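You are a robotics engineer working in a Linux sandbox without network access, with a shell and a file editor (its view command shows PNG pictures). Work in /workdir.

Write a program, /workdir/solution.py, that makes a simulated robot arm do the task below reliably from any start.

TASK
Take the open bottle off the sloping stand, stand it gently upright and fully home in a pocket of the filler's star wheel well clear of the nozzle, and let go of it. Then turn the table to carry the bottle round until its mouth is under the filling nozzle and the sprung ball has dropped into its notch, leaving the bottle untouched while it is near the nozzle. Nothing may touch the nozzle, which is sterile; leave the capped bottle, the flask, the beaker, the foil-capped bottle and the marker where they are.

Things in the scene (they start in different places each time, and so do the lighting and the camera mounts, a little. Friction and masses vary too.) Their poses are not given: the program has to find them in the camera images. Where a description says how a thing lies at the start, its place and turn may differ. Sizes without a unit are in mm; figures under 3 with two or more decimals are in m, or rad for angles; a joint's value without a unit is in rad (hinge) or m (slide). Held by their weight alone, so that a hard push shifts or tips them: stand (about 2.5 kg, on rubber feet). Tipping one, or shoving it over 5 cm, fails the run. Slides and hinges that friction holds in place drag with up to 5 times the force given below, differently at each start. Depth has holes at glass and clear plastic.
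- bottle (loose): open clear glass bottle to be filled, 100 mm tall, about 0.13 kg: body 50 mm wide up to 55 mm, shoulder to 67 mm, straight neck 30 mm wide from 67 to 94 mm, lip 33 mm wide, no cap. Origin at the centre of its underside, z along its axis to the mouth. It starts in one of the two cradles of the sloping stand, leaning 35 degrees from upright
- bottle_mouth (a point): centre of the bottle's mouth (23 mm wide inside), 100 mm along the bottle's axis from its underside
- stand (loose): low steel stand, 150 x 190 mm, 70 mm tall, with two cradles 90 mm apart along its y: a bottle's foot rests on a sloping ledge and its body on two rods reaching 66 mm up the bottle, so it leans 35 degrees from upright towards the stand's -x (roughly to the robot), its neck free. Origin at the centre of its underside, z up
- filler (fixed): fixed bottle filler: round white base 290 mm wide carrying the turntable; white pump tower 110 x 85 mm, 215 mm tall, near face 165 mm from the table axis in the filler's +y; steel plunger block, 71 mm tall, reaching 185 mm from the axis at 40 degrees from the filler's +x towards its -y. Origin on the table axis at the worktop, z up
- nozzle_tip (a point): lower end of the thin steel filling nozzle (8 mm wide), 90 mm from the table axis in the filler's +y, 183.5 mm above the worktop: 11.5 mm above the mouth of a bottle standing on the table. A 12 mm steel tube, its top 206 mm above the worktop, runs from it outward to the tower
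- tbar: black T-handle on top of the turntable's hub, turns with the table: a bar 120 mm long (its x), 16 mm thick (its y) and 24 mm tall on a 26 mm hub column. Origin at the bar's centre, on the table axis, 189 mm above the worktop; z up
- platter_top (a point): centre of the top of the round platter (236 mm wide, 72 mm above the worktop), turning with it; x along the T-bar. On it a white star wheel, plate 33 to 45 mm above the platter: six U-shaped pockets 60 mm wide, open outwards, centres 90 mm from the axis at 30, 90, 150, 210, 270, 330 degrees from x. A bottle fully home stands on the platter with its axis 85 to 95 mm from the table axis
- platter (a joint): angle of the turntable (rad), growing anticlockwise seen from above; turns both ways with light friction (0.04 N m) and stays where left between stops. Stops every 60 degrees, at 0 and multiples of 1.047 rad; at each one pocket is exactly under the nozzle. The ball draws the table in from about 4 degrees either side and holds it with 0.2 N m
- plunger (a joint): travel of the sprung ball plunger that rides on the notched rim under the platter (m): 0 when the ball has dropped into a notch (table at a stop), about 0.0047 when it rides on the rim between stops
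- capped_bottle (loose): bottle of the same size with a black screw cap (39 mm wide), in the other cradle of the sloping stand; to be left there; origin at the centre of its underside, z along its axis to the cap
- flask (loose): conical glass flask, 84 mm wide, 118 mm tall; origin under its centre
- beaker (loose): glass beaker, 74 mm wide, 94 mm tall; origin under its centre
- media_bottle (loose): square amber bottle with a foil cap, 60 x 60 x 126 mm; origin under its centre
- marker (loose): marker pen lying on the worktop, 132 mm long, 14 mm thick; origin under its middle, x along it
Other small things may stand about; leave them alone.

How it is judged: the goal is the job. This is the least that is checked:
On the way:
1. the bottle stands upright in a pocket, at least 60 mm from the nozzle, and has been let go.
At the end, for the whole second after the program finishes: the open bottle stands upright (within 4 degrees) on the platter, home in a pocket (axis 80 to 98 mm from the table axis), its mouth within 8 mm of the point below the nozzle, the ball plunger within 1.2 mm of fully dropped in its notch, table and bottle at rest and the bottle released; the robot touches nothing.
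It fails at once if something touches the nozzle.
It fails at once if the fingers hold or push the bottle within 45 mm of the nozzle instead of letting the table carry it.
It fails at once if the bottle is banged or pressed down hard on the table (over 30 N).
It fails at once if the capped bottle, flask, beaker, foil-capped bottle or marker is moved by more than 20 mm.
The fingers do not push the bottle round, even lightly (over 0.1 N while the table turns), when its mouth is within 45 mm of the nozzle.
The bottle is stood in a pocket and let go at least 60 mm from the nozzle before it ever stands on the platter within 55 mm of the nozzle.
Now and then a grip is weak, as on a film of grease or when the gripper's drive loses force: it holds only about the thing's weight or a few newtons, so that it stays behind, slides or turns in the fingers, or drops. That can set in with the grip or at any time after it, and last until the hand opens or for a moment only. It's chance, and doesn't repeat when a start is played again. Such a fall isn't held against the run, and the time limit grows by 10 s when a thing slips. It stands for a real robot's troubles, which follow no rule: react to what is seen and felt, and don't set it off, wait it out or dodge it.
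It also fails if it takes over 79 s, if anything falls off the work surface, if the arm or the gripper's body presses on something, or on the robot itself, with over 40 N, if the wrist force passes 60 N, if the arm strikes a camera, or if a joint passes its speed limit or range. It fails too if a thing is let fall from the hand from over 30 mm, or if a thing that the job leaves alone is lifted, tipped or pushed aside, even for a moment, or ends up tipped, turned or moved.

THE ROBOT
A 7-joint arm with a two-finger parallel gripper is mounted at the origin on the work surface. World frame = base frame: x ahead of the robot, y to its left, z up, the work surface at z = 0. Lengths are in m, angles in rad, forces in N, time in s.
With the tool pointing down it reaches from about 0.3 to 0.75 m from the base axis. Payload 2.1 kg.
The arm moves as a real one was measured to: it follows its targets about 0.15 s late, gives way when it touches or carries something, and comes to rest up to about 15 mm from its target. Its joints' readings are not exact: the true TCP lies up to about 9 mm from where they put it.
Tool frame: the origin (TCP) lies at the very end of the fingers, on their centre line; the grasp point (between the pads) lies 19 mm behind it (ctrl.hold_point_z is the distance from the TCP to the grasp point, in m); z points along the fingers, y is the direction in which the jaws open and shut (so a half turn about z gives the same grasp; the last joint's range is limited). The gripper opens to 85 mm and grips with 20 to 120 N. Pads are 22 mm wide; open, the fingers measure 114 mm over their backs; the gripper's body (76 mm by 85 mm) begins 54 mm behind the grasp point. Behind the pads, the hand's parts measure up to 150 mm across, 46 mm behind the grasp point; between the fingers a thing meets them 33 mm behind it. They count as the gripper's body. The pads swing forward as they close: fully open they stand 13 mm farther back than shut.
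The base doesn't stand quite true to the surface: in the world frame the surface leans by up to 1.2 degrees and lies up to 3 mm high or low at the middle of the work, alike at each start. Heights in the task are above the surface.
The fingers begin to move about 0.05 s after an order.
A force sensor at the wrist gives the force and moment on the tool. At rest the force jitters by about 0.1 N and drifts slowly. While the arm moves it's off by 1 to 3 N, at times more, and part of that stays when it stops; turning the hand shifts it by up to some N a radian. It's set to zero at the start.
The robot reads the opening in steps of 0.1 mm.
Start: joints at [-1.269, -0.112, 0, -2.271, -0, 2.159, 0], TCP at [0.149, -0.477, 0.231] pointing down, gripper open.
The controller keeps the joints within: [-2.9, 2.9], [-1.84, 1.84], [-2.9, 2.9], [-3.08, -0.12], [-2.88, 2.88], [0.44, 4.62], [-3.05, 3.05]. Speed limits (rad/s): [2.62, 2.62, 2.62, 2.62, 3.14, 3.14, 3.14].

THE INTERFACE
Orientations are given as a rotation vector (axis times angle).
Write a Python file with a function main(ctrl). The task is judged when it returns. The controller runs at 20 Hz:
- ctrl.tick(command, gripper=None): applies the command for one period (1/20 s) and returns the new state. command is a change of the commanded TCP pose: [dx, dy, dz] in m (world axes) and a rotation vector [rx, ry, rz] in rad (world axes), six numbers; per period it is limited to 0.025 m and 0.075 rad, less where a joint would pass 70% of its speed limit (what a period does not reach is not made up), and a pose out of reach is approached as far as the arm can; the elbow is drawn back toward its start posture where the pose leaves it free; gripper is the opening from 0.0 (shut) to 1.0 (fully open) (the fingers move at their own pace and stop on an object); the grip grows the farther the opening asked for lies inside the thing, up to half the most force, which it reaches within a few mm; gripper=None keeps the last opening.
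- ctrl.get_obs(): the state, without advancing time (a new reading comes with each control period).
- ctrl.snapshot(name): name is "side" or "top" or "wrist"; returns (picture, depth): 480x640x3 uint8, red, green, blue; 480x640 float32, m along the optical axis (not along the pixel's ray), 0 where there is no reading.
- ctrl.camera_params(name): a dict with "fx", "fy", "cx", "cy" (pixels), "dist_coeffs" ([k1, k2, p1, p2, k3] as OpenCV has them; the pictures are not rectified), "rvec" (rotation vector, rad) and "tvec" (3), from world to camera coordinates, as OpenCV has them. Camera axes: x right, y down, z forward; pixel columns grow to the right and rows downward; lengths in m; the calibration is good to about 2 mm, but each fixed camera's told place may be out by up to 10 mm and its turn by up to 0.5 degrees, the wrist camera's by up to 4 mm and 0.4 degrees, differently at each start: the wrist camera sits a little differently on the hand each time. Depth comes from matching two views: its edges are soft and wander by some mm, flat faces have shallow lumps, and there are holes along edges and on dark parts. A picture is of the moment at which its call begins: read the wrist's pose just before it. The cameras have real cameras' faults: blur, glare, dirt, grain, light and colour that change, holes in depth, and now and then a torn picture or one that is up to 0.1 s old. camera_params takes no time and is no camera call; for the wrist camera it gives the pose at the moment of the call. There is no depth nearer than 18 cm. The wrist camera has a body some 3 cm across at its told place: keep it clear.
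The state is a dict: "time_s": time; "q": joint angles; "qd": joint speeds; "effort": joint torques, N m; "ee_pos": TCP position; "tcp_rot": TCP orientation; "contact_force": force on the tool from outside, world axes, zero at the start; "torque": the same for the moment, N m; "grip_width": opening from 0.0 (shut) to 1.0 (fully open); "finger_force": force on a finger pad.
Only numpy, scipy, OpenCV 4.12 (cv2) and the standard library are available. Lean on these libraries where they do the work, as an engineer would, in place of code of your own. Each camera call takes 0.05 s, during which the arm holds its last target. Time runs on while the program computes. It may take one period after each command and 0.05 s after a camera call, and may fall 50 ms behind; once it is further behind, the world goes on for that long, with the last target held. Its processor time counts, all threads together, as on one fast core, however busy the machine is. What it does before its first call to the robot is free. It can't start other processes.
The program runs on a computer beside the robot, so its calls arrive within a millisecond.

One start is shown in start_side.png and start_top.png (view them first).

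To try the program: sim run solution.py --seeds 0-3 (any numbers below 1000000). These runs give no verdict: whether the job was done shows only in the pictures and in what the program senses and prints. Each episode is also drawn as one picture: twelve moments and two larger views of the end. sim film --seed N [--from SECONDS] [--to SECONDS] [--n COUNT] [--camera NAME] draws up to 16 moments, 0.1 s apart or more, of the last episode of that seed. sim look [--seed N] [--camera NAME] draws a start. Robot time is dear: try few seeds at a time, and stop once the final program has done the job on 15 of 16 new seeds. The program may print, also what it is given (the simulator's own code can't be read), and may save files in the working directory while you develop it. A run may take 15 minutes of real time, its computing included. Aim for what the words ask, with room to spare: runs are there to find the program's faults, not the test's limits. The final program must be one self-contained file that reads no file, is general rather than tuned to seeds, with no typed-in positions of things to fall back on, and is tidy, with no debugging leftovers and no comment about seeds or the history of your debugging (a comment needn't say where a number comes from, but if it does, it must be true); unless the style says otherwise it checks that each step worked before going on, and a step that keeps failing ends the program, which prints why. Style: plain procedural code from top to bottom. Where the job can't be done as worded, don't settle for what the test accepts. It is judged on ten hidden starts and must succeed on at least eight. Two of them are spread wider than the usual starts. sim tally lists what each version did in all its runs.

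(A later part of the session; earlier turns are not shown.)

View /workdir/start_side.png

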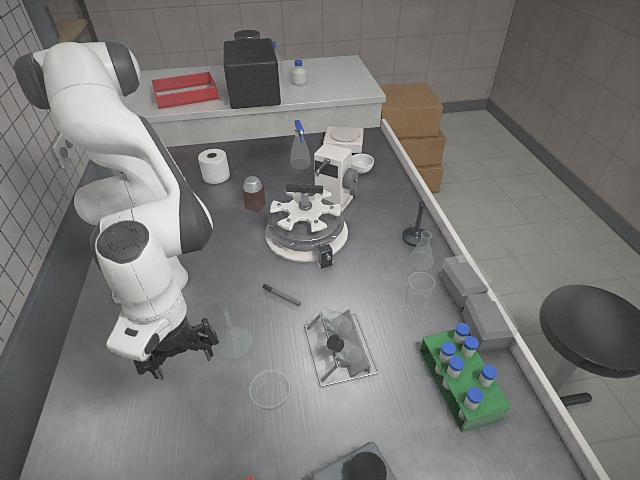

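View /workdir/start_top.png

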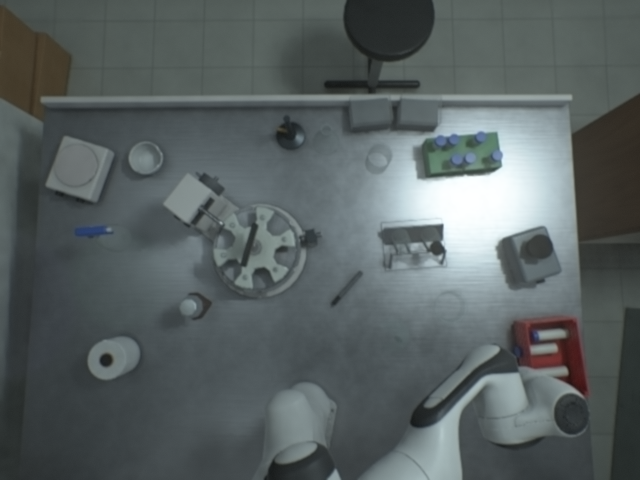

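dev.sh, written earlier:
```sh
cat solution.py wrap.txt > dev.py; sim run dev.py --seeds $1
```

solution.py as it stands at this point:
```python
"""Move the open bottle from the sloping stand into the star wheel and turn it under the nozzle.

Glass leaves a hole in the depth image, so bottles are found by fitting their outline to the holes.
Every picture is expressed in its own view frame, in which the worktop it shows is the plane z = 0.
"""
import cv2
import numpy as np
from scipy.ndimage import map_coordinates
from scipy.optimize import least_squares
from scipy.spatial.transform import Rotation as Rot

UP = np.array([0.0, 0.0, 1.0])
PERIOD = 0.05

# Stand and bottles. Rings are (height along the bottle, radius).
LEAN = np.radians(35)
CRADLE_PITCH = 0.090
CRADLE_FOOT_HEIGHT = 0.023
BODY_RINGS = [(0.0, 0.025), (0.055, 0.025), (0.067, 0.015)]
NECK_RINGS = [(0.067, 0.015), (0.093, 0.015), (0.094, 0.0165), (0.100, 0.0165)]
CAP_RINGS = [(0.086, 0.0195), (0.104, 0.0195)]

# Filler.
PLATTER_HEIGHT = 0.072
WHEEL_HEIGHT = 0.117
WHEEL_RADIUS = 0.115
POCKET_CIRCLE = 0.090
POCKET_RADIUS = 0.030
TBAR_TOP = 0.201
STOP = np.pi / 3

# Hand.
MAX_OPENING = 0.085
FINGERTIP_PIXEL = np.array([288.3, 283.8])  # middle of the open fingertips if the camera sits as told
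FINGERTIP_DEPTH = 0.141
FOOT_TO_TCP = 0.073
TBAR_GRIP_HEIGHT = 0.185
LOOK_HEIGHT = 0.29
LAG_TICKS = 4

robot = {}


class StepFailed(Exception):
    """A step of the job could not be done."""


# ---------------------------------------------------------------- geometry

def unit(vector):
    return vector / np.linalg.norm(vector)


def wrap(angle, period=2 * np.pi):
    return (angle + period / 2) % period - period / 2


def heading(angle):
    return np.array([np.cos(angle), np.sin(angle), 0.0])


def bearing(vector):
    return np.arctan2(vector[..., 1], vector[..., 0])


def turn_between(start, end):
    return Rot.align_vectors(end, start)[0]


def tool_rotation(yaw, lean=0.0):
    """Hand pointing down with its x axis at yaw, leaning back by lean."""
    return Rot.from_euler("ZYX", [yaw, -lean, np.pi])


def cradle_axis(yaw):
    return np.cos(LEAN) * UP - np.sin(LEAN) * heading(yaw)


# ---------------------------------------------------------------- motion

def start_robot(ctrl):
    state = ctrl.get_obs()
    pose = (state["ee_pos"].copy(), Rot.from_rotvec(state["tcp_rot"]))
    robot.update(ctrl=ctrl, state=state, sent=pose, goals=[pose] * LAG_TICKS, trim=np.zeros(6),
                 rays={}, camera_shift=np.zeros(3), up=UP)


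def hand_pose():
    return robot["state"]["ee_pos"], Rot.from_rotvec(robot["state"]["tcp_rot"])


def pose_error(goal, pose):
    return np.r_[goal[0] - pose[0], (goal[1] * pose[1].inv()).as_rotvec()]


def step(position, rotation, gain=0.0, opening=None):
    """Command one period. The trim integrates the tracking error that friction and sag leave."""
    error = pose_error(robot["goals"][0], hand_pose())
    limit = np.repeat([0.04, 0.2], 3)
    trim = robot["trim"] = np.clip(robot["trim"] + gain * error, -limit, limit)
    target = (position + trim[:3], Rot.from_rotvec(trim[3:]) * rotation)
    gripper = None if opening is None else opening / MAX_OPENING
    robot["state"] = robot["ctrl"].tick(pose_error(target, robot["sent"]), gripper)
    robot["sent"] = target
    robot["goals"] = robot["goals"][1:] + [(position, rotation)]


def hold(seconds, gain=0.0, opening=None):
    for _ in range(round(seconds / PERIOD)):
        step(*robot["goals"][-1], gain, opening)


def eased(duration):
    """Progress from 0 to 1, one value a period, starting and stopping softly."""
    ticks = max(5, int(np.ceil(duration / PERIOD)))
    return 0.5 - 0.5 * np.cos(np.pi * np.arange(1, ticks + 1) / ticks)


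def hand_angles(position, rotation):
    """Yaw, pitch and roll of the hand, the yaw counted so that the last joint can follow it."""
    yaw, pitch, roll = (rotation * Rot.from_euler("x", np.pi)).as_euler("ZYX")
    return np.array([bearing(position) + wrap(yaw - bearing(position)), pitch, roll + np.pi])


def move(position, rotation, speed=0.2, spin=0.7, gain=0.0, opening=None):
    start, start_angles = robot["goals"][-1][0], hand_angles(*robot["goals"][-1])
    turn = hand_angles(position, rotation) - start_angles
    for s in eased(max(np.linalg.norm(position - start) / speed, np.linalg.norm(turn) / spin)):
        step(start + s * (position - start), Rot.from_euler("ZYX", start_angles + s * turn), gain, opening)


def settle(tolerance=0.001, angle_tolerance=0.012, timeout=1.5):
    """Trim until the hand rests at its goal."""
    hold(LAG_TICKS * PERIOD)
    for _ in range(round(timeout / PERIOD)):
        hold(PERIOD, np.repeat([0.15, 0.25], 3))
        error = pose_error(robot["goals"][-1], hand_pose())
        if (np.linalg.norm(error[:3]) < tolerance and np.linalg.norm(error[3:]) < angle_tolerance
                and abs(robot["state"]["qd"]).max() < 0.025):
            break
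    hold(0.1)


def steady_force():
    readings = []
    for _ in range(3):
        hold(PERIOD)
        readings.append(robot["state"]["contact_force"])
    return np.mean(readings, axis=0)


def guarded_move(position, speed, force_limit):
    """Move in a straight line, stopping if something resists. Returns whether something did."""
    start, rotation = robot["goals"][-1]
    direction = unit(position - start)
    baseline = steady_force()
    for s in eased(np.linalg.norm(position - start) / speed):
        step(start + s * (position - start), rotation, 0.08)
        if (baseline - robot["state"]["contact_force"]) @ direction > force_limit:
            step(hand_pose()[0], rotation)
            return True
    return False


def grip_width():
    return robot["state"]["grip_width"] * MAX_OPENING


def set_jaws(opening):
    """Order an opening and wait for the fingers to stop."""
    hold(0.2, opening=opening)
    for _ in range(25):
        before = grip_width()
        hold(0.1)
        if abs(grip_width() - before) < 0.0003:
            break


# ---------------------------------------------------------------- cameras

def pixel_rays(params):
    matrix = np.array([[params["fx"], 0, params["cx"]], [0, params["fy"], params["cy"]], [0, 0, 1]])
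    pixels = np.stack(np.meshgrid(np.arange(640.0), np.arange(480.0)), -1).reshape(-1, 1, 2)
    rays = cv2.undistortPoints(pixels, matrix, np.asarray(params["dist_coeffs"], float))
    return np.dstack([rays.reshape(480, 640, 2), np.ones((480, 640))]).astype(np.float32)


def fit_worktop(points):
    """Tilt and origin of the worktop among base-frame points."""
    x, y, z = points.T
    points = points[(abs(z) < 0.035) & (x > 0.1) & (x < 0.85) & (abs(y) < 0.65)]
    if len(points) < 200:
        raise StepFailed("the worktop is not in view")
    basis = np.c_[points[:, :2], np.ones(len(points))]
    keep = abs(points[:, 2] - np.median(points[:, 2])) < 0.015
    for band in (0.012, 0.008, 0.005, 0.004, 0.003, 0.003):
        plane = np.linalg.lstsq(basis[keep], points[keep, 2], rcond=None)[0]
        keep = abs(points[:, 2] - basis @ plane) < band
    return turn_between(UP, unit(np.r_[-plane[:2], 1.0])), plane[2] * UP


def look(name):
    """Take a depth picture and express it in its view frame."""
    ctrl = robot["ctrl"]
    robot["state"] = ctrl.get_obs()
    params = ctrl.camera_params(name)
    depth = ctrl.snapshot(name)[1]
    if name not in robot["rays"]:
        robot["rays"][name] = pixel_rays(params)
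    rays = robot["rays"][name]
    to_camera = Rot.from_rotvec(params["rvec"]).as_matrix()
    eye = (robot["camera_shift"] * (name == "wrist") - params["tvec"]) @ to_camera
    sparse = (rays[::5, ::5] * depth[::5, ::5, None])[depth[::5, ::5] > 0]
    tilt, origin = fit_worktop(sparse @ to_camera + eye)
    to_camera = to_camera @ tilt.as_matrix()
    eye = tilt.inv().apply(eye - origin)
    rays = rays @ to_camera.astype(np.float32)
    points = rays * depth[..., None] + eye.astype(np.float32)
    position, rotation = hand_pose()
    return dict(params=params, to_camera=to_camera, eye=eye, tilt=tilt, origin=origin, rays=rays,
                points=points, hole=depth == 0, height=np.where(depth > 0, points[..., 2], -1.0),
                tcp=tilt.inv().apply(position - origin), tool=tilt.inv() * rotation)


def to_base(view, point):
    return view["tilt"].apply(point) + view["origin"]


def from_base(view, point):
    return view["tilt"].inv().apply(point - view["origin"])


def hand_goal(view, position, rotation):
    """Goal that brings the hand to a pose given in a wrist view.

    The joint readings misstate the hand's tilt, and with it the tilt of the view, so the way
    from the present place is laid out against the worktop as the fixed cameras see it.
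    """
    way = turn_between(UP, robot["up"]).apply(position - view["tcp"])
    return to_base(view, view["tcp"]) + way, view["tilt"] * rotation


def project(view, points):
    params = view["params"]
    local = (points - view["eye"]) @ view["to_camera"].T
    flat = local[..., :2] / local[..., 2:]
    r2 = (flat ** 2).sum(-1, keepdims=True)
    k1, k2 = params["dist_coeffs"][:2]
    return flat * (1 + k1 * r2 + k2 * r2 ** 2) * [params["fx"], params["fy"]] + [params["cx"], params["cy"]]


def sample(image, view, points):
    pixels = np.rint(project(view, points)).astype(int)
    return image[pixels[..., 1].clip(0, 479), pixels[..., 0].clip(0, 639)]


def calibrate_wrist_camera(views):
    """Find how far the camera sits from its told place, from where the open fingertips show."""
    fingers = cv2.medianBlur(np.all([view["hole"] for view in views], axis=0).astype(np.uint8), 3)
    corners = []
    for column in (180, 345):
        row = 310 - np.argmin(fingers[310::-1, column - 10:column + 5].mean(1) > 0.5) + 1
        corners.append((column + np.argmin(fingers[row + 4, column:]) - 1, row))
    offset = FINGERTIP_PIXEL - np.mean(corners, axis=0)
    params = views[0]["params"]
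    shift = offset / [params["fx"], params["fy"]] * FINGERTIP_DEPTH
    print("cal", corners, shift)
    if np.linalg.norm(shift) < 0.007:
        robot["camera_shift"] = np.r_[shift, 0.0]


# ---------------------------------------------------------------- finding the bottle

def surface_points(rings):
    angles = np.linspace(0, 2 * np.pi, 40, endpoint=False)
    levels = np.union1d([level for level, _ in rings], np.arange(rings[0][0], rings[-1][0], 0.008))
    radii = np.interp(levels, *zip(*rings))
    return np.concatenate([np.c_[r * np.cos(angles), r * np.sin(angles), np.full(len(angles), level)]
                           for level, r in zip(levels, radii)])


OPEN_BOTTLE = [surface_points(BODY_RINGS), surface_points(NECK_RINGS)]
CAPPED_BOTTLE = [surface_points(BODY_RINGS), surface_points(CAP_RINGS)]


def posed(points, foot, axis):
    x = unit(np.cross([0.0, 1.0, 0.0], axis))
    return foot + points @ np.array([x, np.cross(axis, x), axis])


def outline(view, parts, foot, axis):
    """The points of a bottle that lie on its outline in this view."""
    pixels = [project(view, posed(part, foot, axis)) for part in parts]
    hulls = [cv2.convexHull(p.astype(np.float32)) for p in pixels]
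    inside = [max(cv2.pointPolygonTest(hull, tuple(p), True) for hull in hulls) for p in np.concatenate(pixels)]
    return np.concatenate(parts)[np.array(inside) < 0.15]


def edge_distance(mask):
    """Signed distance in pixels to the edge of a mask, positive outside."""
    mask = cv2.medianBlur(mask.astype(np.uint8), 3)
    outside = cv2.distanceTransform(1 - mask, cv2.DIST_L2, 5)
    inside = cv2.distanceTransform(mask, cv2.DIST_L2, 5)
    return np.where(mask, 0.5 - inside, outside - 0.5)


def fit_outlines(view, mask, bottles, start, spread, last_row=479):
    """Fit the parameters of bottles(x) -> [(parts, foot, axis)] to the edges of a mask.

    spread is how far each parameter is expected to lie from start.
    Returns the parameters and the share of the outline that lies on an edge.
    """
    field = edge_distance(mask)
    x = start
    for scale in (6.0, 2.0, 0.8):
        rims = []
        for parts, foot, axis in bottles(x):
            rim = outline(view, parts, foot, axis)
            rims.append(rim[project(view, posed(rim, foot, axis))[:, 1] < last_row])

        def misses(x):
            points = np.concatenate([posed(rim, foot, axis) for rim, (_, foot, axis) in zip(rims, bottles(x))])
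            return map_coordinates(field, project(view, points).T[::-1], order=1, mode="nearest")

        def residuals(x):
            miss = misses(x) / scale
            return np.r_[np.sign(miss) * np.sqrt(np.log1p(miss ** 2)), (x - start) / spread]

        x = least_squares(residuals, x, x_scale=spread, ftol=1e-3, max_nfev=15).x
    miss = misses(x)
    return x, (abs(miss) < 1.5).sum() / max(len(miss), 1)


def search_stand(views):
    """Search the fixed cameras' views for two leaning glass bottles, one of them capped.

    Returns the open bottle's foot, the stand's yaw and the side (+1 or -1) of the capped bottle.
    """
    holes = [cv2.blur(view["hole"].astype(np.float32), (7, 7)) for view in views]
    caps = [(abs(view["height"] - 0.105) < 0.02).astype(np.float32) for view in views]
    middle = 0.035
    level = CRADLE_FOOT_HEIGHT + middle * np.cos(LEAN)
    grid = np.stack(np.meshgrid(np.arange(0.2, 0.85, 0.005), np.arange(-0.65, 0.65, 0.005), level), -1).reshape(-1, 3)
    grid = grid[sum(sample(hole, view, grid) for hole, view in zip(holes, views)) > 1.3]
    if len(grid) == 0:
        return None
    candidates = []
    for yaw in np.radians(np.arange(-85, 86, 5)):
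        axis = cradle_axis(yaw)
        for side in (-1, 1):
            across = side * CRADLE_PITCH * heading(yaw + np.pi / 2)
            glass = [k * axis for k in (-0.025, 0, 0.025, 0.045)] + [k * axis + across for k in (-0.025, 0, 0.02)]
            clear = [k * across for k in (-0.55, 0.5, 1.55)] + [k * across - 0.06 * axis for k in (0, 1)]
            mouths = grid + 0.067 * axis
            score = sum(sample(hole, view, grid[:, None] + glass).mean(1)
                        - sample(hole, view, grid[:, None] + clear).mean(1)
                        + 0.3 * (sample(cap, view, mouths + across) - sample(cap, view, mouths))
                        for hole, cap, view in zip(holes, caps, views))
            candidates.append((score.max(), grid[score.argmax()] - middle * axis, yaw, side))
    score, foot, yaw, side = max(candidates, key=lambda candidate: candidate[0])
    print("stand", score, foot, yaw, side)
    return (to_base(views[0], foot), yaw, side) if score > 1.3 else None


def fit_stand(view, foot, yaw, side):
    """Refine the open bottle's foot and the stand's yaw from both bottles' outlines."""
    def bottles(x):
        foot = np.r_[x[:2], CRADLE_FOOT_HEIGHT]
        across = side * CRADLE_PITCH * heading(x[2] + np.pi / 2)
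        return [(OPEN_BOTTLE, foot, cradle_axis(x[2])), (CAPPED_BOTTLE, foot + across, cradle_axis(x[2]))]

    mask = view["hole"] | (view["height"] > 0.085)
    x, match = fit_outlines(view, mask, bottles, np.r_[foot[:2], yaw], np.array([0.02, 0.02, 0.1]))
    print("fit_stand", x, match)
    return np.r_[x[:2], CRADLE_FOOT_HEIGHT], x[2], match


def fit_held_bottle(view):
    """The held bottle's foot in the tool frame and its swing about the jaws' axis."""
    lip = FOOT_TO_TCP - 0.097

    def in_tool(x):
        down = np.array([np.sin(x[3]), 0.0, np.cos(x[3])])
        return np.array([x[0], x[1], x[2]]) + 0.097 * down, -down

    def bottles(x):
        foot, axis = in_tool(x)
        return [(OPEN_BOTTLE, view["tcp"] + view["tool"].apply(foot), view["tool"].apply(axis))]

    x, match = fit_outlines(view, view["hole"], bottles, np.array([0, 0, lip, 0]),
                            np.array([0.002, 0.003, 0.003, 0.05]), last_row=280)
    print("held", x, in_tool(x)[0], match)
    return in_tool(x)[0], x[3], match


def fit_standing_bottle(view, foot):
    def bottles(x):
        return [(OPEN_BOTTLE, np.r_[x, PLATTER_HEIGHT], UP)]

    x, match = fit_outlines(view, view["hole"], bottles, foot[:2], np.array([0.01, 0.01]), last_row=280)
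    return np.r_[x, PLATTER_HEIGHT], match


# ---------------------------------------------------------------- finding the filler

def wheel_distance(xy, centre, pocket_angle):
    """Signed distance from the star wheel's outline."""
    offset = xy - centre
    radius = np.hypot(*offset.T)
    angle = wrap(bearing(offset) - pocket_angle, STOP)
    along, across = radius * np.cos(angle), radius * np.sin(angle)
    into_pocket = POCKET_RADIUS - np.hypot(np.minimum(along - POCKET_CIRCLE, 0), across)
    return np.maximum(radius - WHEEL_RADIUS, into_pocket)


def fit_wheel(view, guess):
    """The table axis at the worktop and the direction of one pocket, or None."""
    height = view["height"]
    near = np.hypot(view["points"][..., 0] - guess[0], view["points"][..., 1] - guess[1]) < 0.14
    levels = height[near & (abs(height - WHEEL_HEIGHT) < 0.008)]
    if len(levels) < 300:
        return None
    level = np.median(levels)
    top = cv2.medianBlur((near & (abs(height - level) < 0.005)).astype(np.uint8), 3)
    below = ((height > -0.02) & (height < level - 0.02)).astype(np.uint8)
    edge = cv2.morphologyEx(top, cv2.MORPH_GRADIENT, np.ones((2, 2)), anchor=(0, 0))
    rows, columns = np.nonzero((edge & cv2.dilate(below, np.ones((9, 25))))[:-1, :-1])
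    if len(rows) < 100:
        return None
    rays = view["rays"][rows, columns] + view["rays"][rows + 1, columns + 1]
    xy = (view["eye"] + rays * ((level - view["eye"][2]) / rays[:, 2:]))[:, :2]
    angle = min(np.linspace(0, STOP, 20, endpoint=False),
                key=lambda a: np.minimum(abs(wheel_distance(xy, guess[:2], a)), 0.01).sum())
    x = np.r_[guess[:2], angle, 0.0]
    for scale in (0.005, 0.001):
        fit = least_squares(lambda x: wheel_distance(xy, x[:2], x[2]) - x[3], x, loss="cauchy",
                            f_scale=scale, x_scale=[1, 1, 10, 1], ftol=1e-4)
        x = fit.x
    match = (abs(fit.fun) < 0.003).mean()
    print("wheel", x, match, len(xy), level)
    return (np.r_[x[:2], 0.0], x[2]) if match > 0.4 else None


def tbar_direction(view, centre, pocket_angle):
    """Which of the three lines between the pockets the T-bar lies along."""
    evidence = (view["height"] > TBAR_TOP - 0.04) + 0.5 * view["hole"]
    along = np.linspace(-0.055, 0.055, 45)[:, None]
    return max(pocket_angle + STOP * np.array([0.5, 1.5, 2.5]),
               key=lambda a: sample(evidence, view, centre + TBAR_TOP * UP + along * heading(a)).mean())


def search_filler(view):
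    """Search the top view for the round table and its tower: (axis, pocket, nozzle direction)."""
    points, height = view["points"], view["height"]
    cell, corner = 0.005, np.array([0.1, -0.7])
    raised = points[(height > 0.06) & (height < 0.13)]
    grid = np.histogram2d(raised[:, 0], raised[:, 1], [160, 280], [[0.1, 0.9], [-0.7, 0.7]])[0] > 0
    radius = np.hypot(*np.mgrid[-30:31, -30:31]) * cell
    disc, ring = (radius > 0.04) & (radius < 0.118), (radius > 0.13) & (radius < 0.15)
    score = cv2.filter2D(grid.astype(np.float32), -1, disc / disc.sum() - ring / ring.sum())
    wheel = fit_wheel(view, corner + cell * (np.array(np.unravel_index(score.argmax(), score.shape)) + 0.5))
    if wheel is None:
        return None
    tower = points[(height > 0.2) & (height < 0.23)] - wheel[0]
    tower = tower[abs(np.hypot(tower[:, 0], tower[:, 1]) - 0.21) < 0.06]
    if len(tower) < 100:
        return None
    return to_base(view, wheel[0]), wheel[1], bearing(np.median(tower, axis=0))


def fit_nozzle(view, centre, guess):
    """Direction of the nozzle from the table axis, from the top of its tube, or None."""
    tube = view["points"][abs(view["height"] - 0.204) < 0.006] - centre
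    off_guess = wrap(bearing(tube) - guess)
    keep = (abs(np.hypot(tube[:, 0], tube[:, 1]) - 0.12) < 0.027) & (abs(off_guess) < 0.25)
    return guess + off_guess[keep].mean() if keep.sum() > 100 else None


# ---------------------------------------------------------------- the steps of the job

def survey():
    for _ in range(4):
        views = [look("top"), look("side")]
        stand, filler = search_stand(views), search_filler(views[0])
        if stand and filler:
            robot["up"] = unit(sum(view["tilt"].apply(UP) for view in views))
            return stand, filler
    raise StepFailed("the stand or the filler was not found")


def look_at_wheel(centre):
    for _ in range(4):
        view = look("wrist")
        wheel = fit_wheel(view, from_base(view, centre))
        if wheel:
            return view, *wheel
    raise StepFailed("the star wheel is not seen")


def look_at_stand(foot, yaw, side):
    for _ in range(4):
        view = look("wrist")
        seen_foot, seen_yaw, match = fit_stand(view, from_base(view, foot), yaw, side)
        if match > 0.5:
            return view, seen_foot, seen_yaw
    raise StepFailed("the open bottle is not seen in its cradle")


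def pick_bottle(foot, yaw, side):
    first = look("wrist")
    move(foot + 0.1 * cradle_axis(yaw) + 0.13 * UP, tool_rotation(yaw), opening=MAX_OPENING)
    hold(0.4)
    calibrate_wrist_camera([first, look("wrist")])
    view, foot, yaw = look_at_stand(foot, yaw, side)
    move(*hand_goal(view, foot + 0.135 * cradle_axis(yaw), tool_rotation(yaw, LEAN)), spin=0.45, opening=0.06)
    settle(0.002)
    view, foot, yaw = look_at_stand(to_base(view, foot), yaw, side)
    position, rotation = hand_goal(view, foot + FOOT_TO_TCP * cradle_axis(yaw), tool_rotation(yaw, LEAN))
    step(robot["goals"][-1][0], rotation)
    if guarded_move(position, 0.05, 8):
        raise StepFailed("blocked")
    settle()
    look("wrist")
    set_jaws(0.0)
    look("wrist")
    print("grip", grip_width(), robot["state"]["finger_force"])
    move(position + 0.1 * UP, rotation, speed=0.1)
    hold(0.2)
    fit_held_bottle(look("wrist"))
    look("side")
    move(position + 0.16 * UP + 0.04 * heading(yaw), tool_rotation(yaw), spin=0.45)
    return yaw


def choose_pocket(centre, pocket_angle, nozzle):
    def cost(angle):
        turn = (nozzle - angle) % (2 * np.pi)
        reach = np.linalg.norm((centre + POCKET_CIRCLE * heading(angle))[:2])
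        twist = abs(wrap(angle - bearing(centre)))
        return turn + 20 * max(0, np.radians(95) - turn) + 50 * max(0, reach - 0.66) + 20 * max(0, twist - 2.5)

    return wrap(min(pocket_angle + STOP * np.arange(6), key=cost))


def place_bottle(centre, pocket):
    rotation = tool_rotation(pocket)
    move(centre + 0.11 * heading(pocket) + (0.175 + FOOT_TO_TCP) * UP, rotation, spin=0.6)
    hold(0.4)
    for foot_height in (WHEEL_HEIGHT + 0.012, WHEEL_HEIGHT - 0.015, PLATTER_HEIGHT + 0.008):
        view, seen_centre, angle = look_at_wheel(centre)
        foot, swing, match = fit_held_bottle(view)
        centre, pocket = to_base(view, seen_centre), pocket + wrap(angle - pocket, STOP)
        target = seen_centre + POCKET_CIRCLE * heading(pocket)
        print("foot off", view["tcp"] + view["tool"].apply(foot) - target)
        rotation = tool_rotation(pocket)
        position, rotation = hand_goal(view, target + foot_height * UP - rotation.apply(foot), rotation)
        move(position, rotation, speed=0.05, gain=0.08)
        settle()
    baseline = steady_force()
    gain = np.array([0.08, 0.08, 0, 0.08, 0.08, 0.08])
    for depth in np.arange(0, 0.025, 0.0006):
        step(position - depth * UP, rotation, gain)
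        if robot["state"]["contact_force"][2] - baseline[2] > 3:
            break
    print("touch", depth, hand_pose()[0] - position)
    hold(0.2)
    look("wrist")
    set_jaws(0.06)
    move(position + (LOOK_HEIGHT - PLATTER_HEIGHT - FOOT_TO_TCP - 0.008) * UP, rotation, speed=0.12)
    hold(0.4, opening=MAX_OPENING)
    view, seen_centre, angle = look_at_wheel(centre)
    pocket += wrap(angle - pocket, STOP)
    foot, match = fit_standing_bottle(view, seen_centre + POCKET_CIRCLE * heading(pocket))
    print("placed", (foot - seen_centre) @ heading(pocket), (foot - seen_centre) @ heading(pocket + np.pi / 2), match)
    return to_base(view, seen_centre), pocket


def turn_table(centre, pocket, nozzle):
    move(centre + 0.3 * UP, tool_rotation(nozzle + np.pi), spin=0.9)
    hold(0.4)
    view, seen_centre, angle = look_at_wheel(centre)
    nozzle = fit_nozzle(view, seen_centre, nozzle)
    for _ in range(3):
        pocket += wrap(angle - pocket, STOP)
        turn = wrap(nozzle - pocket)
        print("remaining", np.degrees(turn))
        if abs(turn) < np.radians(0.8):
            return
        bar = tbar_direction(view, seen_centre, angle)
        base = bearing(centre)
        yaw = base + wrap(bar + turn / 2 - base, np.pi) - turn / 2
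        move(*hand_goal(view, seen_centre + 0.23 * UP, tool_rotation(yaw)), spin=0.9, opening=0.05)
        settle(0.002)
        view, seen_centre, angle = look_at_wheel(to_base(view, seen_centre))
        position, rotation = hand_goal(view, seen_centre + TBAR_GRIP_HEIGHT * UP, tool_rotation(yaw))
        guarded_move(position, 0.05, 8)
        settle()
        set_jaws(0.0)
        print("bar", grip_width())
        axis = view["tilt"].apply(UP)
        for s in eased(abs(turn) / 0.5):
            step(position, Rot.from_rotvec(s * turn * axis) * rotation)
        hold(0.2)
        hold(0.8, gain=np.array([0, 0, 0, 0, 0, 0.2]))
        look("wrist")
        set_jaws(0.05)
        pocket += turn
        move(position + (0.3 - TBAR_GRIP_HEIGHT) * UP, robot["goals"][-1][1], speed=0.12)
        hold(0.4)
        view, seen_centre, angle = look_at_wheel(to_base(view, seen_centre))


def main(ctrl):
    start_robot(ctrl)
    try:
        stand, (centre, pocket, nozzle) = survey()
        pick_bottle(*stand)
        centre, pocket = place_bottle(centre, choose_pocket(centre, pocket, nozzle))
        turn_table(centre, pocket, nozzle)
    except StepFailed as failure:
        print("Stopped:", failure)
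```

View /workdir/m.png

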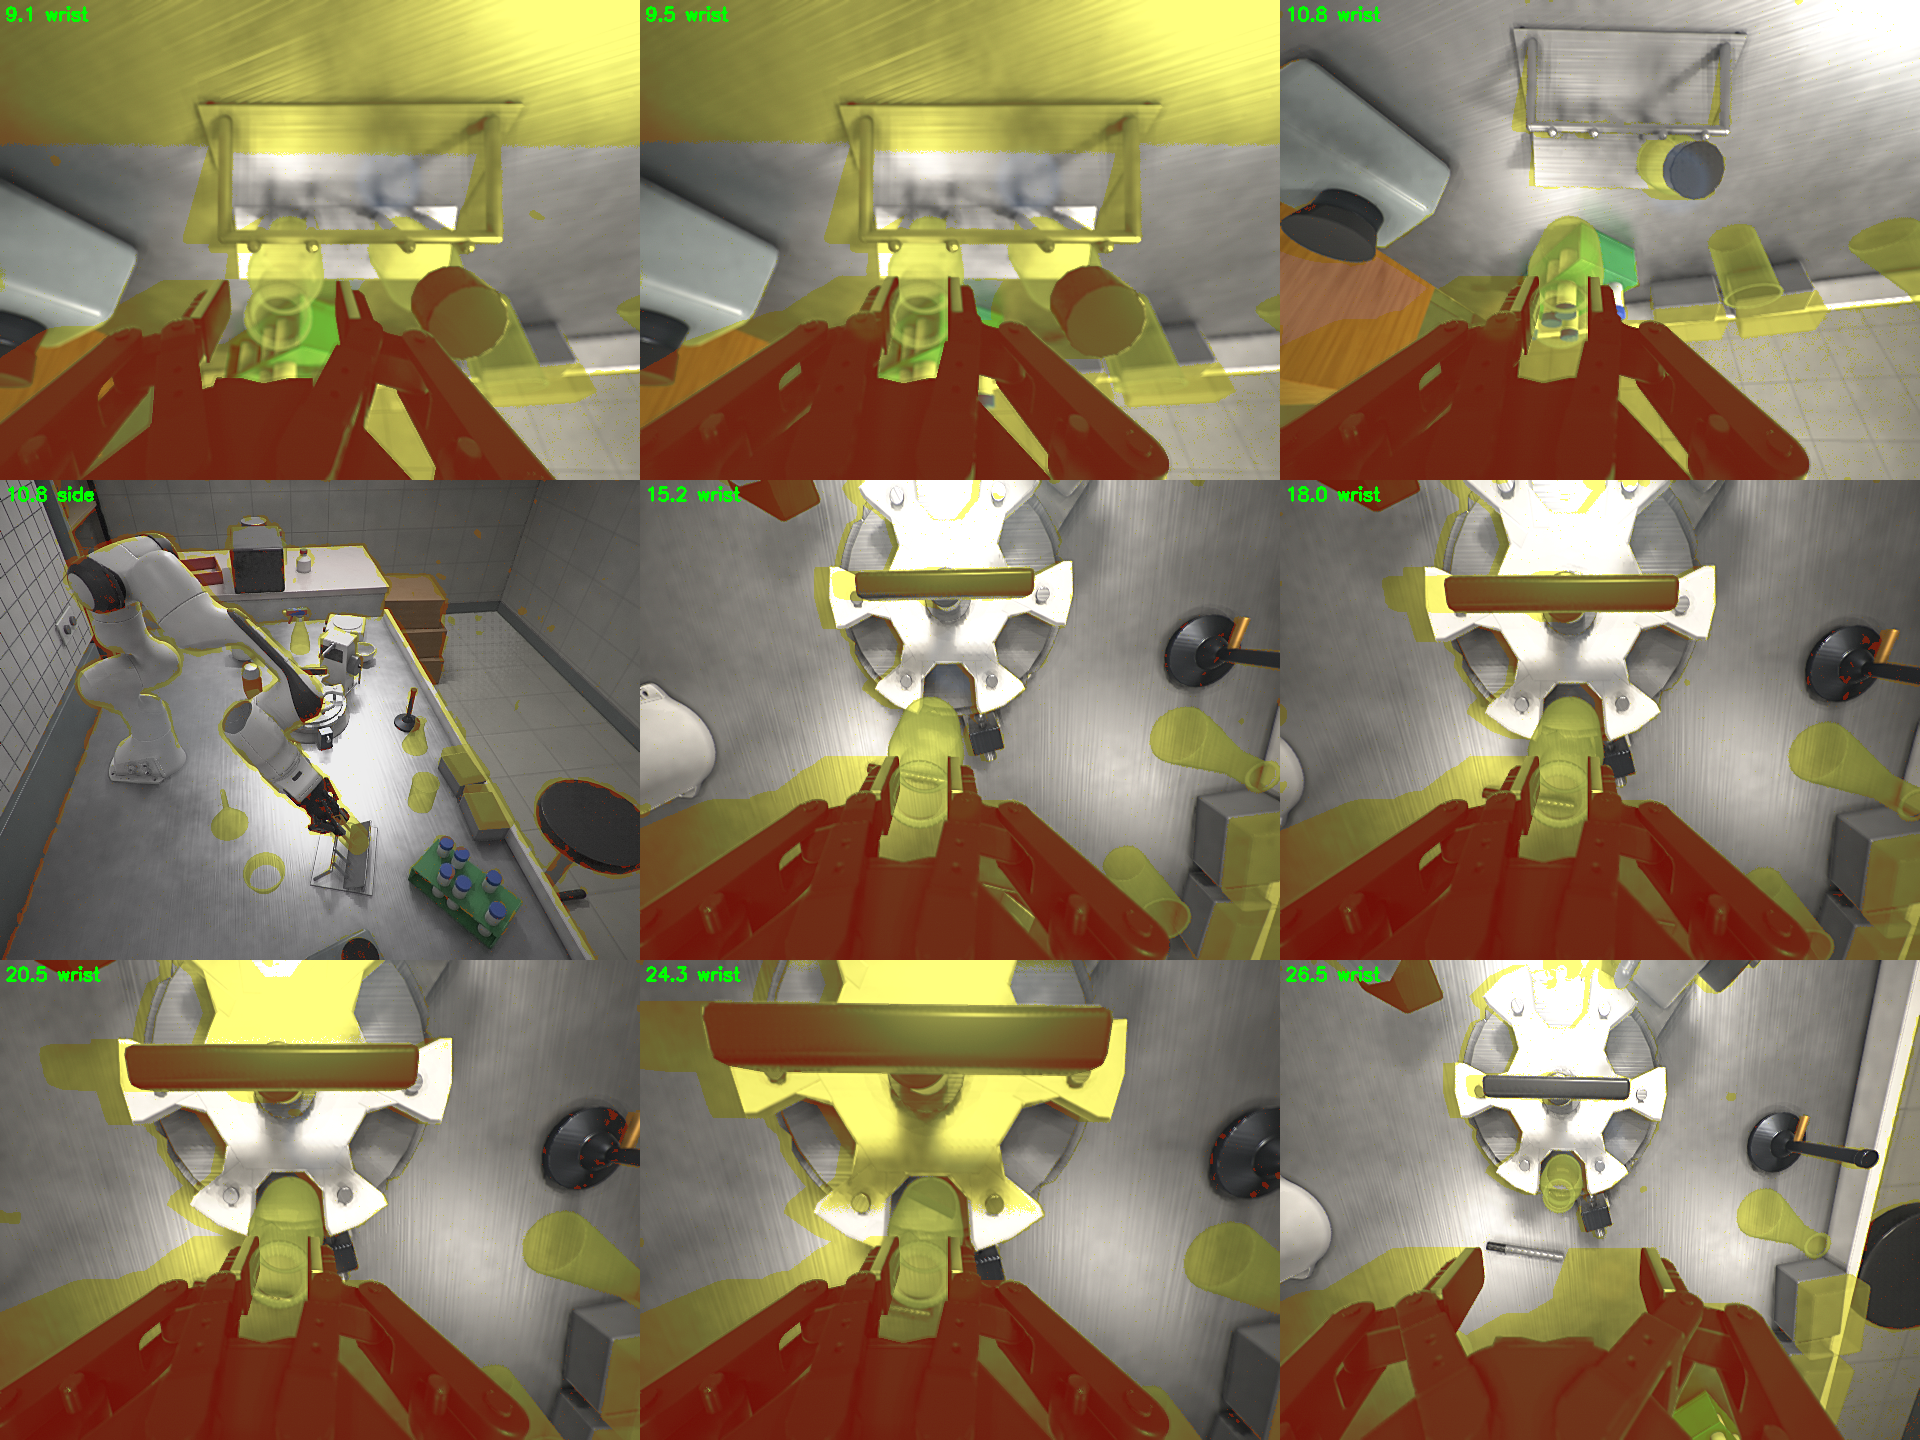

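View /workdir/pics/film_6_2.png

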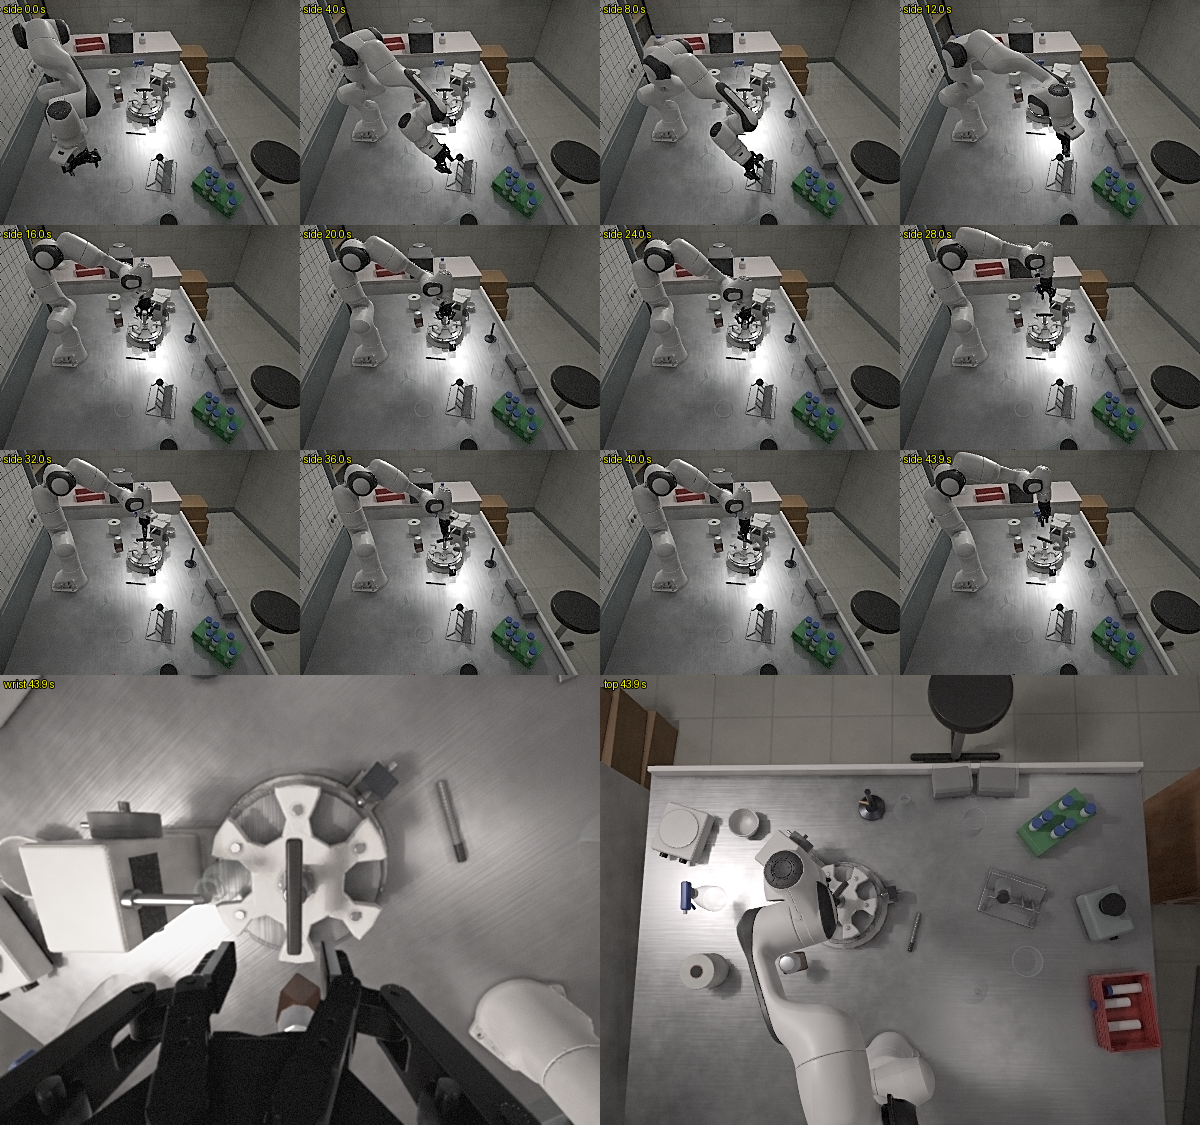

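```bash
cd /workdir; python3 - <<'E'
s=open('solution.py').read()
a=s.index('def fit_held_bottle');b=s.index('def fit_standing_bottle')
s=s[:a]+'''def held_pose(grip):
    """Foot and axis in the tool frame of a bottle held as grip = (lip x, y, z, swing about y)."""
    down = np.array([np.sin(grip[3]), 0.0, np.cos(grip[3])])
    return grip[:3] + LIP_HEIGHT * down, -down


def fit_held_bottle(view, grip):
    """How the bottle sits in the hand: as it was last seen, unless the picture says otherwise."""
    def bottles(x):
        foot, axis = held_pose(x)
        return [(OPEN_BOTTLE, view["tcp"] + view["tool"].apply(foot), view["tool"].apply(axis))]

    spread = np.array([0.002, 0.003, 0.003, 0.05])
    fit = fit_outlines(view, view["hole"], bottles, grip, spread, FINGER_ROW)
    if fit[1] < 0.6:
        fits = [fit_outlines(view, view["hole"], bottles, np.r_[grip[:3], swing], spread * [1, 1, 3, 2], FINGER_ROW)
                for swing in (-0.6, -0.4, -0.2, 0.0, 0.15)]
        fit = max(fits + [fit], key=lambda fit: fit[1])
    print("held", fit[0], held_pose(fit[0])[0], fit[1])
    return fit


'''+s[b:]
s=s.replace("last_row=280","FINGER_ROW").replace("FOOT_TO_TCP = 0.073","FINGER_ROW = 272  # the fingers hide the picture below this row\nFOOT_TO_TCP = 0.073").replace("CAP_RINGS =","LIP_HEIGHT = 0.097\nCAP_RINGS =")
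a=s.index('def pick_bottle');b=s.index('def choose_pocket')
s=s[:a]+'''def holding():
    return 0.02 < grip_width() < 0.04


def pick_bottle(foot, yaw, side):
    first = look("wrist")
    move(foot + 0.1 * cradle_axis(yaw) + 0.13 * UP, tool_rotation(yaw), opening=MAX_OPENING)
    hold(0.4)
    calibrate_wrist_camera([first, look("wrist")])
    view, foot, yaw = look_at_stand(foot, yaw, side)
    move(*hand_goal(view, foot + 0.135 * cradle_axis(yaw), tool_rotation(yaw, LEAN)), spin=0.45, opening=0.06)
    settle(0.002)
    view, foot, yaw = look_at_stand(to_base(view, foot), yaw, side)
    position, rotation = hand_goal(view, foot + FOOT_TO_TCP * cradle_axis(yaw), tool_rotation(yaw, LEAN))
    if guarded_move(position, rotation, 0.05, 8):
        raise StepFailed("blocked")
    settle()
    set_jaws(0.0)
    print("grip", grip_width(), robot["state"]["finger_force"])
    move(position + 0.06 * UP, rotation, speed=0.08)
    hold(0.1)
    if not holding():
        raise StepFailed("left behind")
    move(position + 0.15 * UP + 0.04 * heading(yaw), tool_rotation(yaw), spin=0.45)


'''+s[b:]
s=s.replace('''def guarded_move(position, speed, force_limit):''','def guarded_move(position, rotation, speed, force_limit):').replace('''    start, rotation = robot["goals"][-1]
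    direction''','''    start = robot["goals"][-1][0]
    direction''').replace("guarded_move(position, 0.05, 8)","guarded_move(position, rotation, 0.05, 8)")
a=s.index('def place_bottle');b=s.index('def turn_table')
s=s[:a]+'''def rise(height):
    """Open the hand and lift it straight up, slowly while the fingers are beside something."""
    set_jaws(MAX_OPENING)
    position, rotation = robot["goals"][-1]
    move(position + 0.03 * UP, rotation, speed=0.05, gain=0.1)
    move(np.r_[position[:2], height], rotation, speed=0.15, gain=0.05)
    hold(0.4)


def place_bottle(centre, pocket):
    rotation = tool_rotation(pocket)
    move(centre + 0.14 * heading(pocket) + (0.16 + FOOT_TO_TCP) * UP, rotation, spin=0.6)
    hold(0.3)
    grip = np.array([0, 0, FOOT_TO_TCP - LIP_HEIGHT, 0])
    best = 0
    for foot_height in (WHEEL_HEIGHT + 0.012, PLATTER_HEIGHT + 0.022, PLATTER_HEIGHT + 0.008):
        if not holding():
            raise StepFailed("dropped")
        view, seen_centre, angle = look_at_wheel(centre)
        seen_grip, match = fit_held_bottle(view, grip)
        moved = np.linalg.norm(held_pose(seen_grip)[0] - held_pose(grip)[0])
        if match > best or (match > 0.6 and moved > 0.007):
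            grip, best = seen_grip, match
        foot, axis = held_pose(grip)
        centre, pocket = to_base(view, seen_centre), pocket + wrap(angle - pocket, STOP)
        target = seen_centre + 0.089 * heading(pocket)
        off = view["tcp"] + view["tool"].apply(foot) - target
        print("foot off", off @ heading(pocket), off @ heading(pocket + np.pi / 2), off[2])
        rotation = tool_rotation(pocket) * turn_between(axis, -UP)
        position, rotation = hand_goal(view, target + foot_height * UP - rotation.apply(foot), rotation)
        if guarded_move(position, rotation, 0.05, 6):
            raise StepFailed("hit")
        settle(timeout=1.0)
    baseline = steady_force()
    gain = np.array([0.08, 0.08, 0, 0.08, 0.08, 0.08])
    for depth in np.arange(0, 0.025, 0.0006):
        step(position - depth * UP, rotation, gain)
        if robot["state"]["contact_force"][2] - baseline[2] > 2.5:
            break
    print("touch", depth, hand_pose()[0] - position)
    rise(LOOK_HEIGHT)
    view, seen_centre, angle = look_at_wheel(centre)
    pocket += wrap(angle - pocket, STOP)
    foot, match = fit_standing_bottle(view, seen_centre + POCKET_CIRCLE * heading(pocket))
    print("placed", (foot - seen_centre) @ heading(pocket), (foot - seen_centre) @ heading(pocket + np.pi / 2), match)
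    return to_base(view, seen_centre), pocket


'''+s[b:]
open('solution.py','w').write(s)
E
bash dev.sh 10-15
```

```text
seed 10: ran (21.04 s, 0.19 s of it while the program computed)
  peaks (forces smoothed over 0.04 s; joint_speed as a share of its limit): {'wrist_N': 11.27, 'joint_speed': 0.62}
  printed:
      0.1 stand 2.1773 [ 0.6848 -0.1265  0.023 ] 0.1745 -1
      0.1 wheel [ 0.5373  0.2143  0.4348 -0.0067] 0.505 505 0.1162
      3.7 cal [(np.int64(196), np.int64(285)), (np.int64(370), np.int64(285))] [ 0.0028 -0.0006]
      3.7 fit_stand [ 0.677  -0.1506  0.227 ] 0.8176
      7.0 fit_stand [ 0.6742 -0.1445  0.2424] 0.5033
     10.6 grip 0.0282 59.1726
     16.4 wheel [ 0.5477  0.2032  0.4613 -0.0005] 0.9223 940 0.1165
     16.4 held [ 0.0007 -0.0005 -0.0242  0.0201] [ 0.0026 -0.0005  0.0728] 1.0
     16.4 foot off 0.0459 -0.0204 0.1562
     18.9 wheel [ 0.5494  0.2044  0.459  -0.0015] 0.8949 1303 0.1165
     18.9 held [-0.0024 -0.0028 -0.0294  0.0159] [-0.0009 -0.0028  0.0676] 0.7561
     18.9 foot off -0.0008 0.0 0.1283
     19.7 Stopped: hit
    data/r_22013721.pkl
seed 11: ran (39.9 s, 0.45 s of it while the program computed)
  peaks (forces smoothed over 0.04 s; joint_speed as a share of its limit): {'wrist_N': 6.16, 'joint_speed': 0.7}
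  printed:
      0.1 stand 2.3493 [ 0.5894 -0.3402  0.023 ] -0.2618 -1
      0.1 wheel [ 0.441   0.0637  0.1199 -0.0071] 0.5591 567 0.1158
      2.9 cal [(np.int64(203), np.int64(287)), (np.int64(378), np.int64(288))] [-0.0012 -0.0018]
      2.9 fit_stand [ 0.5826 -0.3384 -0.203 ] 0.8481
      6.2 fit_stand [ 0.5835 -0.3327 -0.1958] 0.5663
      9.8 grip 0.0284 59.5563
     13.8 wheel [ 0.458   0.0541  1.1617 -0.0008] 0.9316 1242 0.1172
     13.8 held [-0.001   0.0001 -0.0247  0.0112] [0.0001 0.0001 0.0723] 1.0
     13.8 foot off 0.0262 0.0 0.1687
     15.4 wheel [ 0.458   0.0565  0.1182 -0.001 ] 0.9218 1292 0.1172
     15.4 held [-0.0036 -0.0032 -0.029  -0.0545] [-0.0089 -0.0032  0.0678] 0.6429
     15.4 foot off -0.0084 0.0013 0.1343
     17.8 wheel [ 0.4558  0.0585  0.1266 -0.0001] 0.9371 334 0.1171
     17.8 held [-0.0044 -0.005  -0.0528 -0.0895] [-0.013  -0.005   0.0438] 0.4667
     17.8 foot off 0.003 0.0002 0.0931
     20.4 touch 0.0048 [ 0.001  -0.0009 -0.002 ]
     22.8 wheel [ 0.4594  0.0533  0.1154 -0.0008] 0.9082 1340 0.1172
     22.8 placed 0.0997 -0.0031 0.9333
     24.8 wheel [ 0.4592  0.0534  0.111  -0.0006] 0.9358 1106 0.1172
     24.8 remaining 103.0217
     28.7 wheel [ 0.4607  0.0606  0.1157 -0.0005] 0.9624 1090 0.1172
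     32.0 bar 0.0146
     38.5 wheel [ 0.4588  0.0591  0.8629 -0.0007] 0.9257 1076 0.1171
     38.5 remaining -0.0596
    data/r_22017180.pkl
seed 12: ran (8.32 s, 0.17 s of it while the program computed)
  peaks (forces smoothed over 0.04 s; joint_speed as a share of its limit): {'wrist_N': 1.07, 'joint_speed': 0.7}
  printed:
      0.1 stand 2.1918 [ 0.66   -0.1583  0.023 ] 0.0873 -1
      0.1 wheel [ 0.5997  0.2117  0.363  -0.0071] 0.5118 510 0.1161
      3.5 cal [(np.int64(196), np.int64(283)), (np.int64(377), np.int64(282))] [0.0009 0.0006]
      3.6 fit_stand [ 0.656  -0.1752  0.0969] 0.8442
      6.8 fit_stand [ 0.6532 -0.1687  0.091 ] 0.4557
      6.9 fit_stand [ 0.6532 -0.169   0.0946] 0.472
      6.9 fit_stand [ 0.6534 -0.1691  0.0927] 0.4906
      7.0 fit_stand [ 0.6529 -0.1689  0.0967] 0.4437
      7.0 Stopped: the open bottle is not seen in its cradle
    data/r_22011556.pkl
seed 13: ran (40.42 s, 0.27 s of it while the program computed)
  peaks (forces smoothed over 0.04 s; joint_speed as a share of its limit): {'wrist_N': 6.11, 'joint_speed': 0.47}
  printed:
      0.1 stand 2.0105 [ 0.5901 -0.41    0.023 ] 0.0 -1
      0.1 wheel [ 0.5801  0.2887  0.2438 -0.006 ] 0.4403 536 0.1165
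      2.6 cal [(np.int64(201), np.int64(284)), (np.int64(381), np.int64(285))] [-0.0014 -0.0003]
      2.7 fit_stand [ 0.5794 -0.4173 -0.0721] 0.8683
      5.0 fit_stand [ 0.5799 -0.4117 -0.0677] 0.5813
      8.7 grip 0.0281 60.1525
     14.2 wheel [ 0.5786  0.2737  0.2677 -0.0007] 0.9598 1144 0.1167
     14.2 held [ 0.0003 -0.0007 -0.0248  0.0242] [ 0.0026 -0.0007  0.0722] 1.0
     14.2 foot off 0.043 0.013 0.1577
     16.4 wheel [ 0.5781  0.2759  0.2667 -0.0011] 0.9221 1284 0.1168
     16.4 held [-0.0024 -0.0029 -0.0311  0.0135] [-0.0011 -0.0029  0.0659] 0.6579
     16.4 foot off -0.0026 0.0011 0.1354
     18.4 wheel [0.5745 0.2743 0.2886 0.0008] 0.8141 538 0.1167
     18.4 held [-0.0025 -0.0048 -0.0285 -0.1015] [-0.0123 -0.0048  0.068 ] 0.4773
     18.4 foot off 0.001 0.0013 0.0942
     20.8 touch 0.003 [ 0.0018 -0.0011 -0.0018]
     23.1 wheel [ 0.5793  0.274   0.2651 -0.0009] 0.9394 1419 0.1168
     23.1 placed 0.0951 -0.0031 0.9241
     25.1 wheel [ 0.5834  0.2752  0.2603 -0.0009] 0.9299 1055 0.1168
     25.1 remaining 105.5183
     29.0 wheel [ 0.5783  0.2789  0.2649 -0.0009] 0.8883 1128 0.1168
     32.4 bar 0.0142
     39.1 wheel [ 0.5798  0.2735  0.0055 -0.0011] 0.9365 1087 0.1168
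     39.1 remaining 0.1148
    data/r_22017264.pkl
seed 14: ran (18.48 s, 0.18 s of it while the program computed)
  peaks (forces smoothed over 0.04 s; joint_speed as a share of its limit): {'wrist_N': 11.4, 'joint_speed': 0.71}
  printed:
      0.1 stand 2.2968 [ 0.5848 -0.2435  0.023 ] -0.1745 -1
      0.1 wheel [ 0.5776  0.1614  0.0853 -0.0061] 0.4605 595 0.116
      3.0 cal [(np.int64(200), np.int64(287)), (np.int64(378), np.int64(286))] [-0.0004 -0.0013]
      3.1 fit_stand [ 0.5713 -0.2515 -0.1554] 0.858
      6.3 fit_stand [ 0.5698 -0.2451 -0.1482] 0.5404
     10.0 grip 0.028 60.3799
     14.1 wheel [ 0.587   0.1422  1.1452 -0.0014] 0.911 1079 0.1163
     14.1 held [ 0.0004 -0.0003 -0.0254 -0.0098] [-0.0006 -0.0003  0.0716] 0.9412
     14.1 foot off 0.0236 0.0135 0.1517
     16.4 wheel [ 0.5871  0.1443  0.0966 -0.0015] 0.8809 1335 0.1163
     16.4 held [ 0.0003 -0.     -0.0248 -0.0081] [-0.0005 -0.      0.0722] 0.7647
     16.4 foot off -0.0003 -0.0038 0.1296
     17.2 Stopped: hit
    data/r_22016151.pkl
seed 15: ran (43.2 s, 0.2 s of it while the program computed)
  peaks (forces smoothed over 0.04 s; joint_speed as a share of its limit): {'wrist_N': 9.28, 'joint_speed': 0.57}
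  printed:
      0.1 stand 2.242 [ 0.6548 -0.2265  0.023 ] 0.1745 -1
      0.1 wheel [ 0.5354  0.2833  0.3911 -0.0068] 0.5201 546 0.1151
      3.4 cal [(np.int64(190), np.int64(284)), (np.int64(370), np.int64(284))] [ 0.0043 -0.0001]
      3.4 fit_stand [ 0.6466 -0.2423  0.1476] 0.8679
      6.7 fit_stand [ 0.6429 -0.2358  0.1534] 0.519
     10.3 grip 0.028 59.9664
     16.0 wheel [ 0.5468  0.2773  0.4081 -0.0006] 0.9446 920 0.1165
     16.0 held [ 0.0001 -0.001  -0.0255  0.0238] [ 0.0024 -0.001   0.0715] 1.0
     16.0 foot off 0.0519 -0.0187 0.167
     18.8 wheel [ 0.5478  0.2792  0.4093 -0.0014] 0.8824 1309 0.1164
     18.8 held [-0.0013 -0.0022 -0.0288  0.0237] [ 0.001  -0.0022  0.0682] 0.85
     18.8 foot off -0.0004 0.0013 0.1279
     21.0 wheel [ 0.5472  0.2816  0.4155 -0.0011] 0.8671 805 0.1164
     21.0 held [-0.0011 -0.0022 -0.0274  0.0145] [ 0.0003 -0.0022  0.0696] 0.925
     21.0 foot off 0.002 0.0013 0.0957
     23.9 touch 0.0108 [-0.0005  0.0003 -0.0064]
     26.2 wheel [ 0.5491  0.2762  0.4053 -0.0012] 0.9074 1318 0.1165
     26.2 placed 0.0878 -0.0001 0.76
     27.4 wheel [ 0.552   0.2778  0.4007 -0.0013] 0.8656 1034 0.1165
     27.4 remaining 147.0553
     31.7 wheel [ 0.5514  0.2807  0.4051 -0.0008] 0.9119 1022 0.1164
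     33.8 bar 0.0142
     41.9 wheel [ 0.5518  0.28    0.8716 -0.001 ] 0.8943 1041 0.1164
     41.9 remaining 0.0736
    data/r_22022567.pkl
seed 10 drawn, picture: /workdir/pics/film_12_10.png
seed 11 drawn, picture: /workdir/pics/film_12_11.png
seed 12 drawn, picture: /workdir/pics/film_12_12.png
seed 13 drawn, picture: /workdir/pics/film_12_13.png
seed 14 drawn, picture: /workdir/pics/film_12_14.png
seed 15 drawn, picture: /workdir/pics/film_12_15.png
6 run
```

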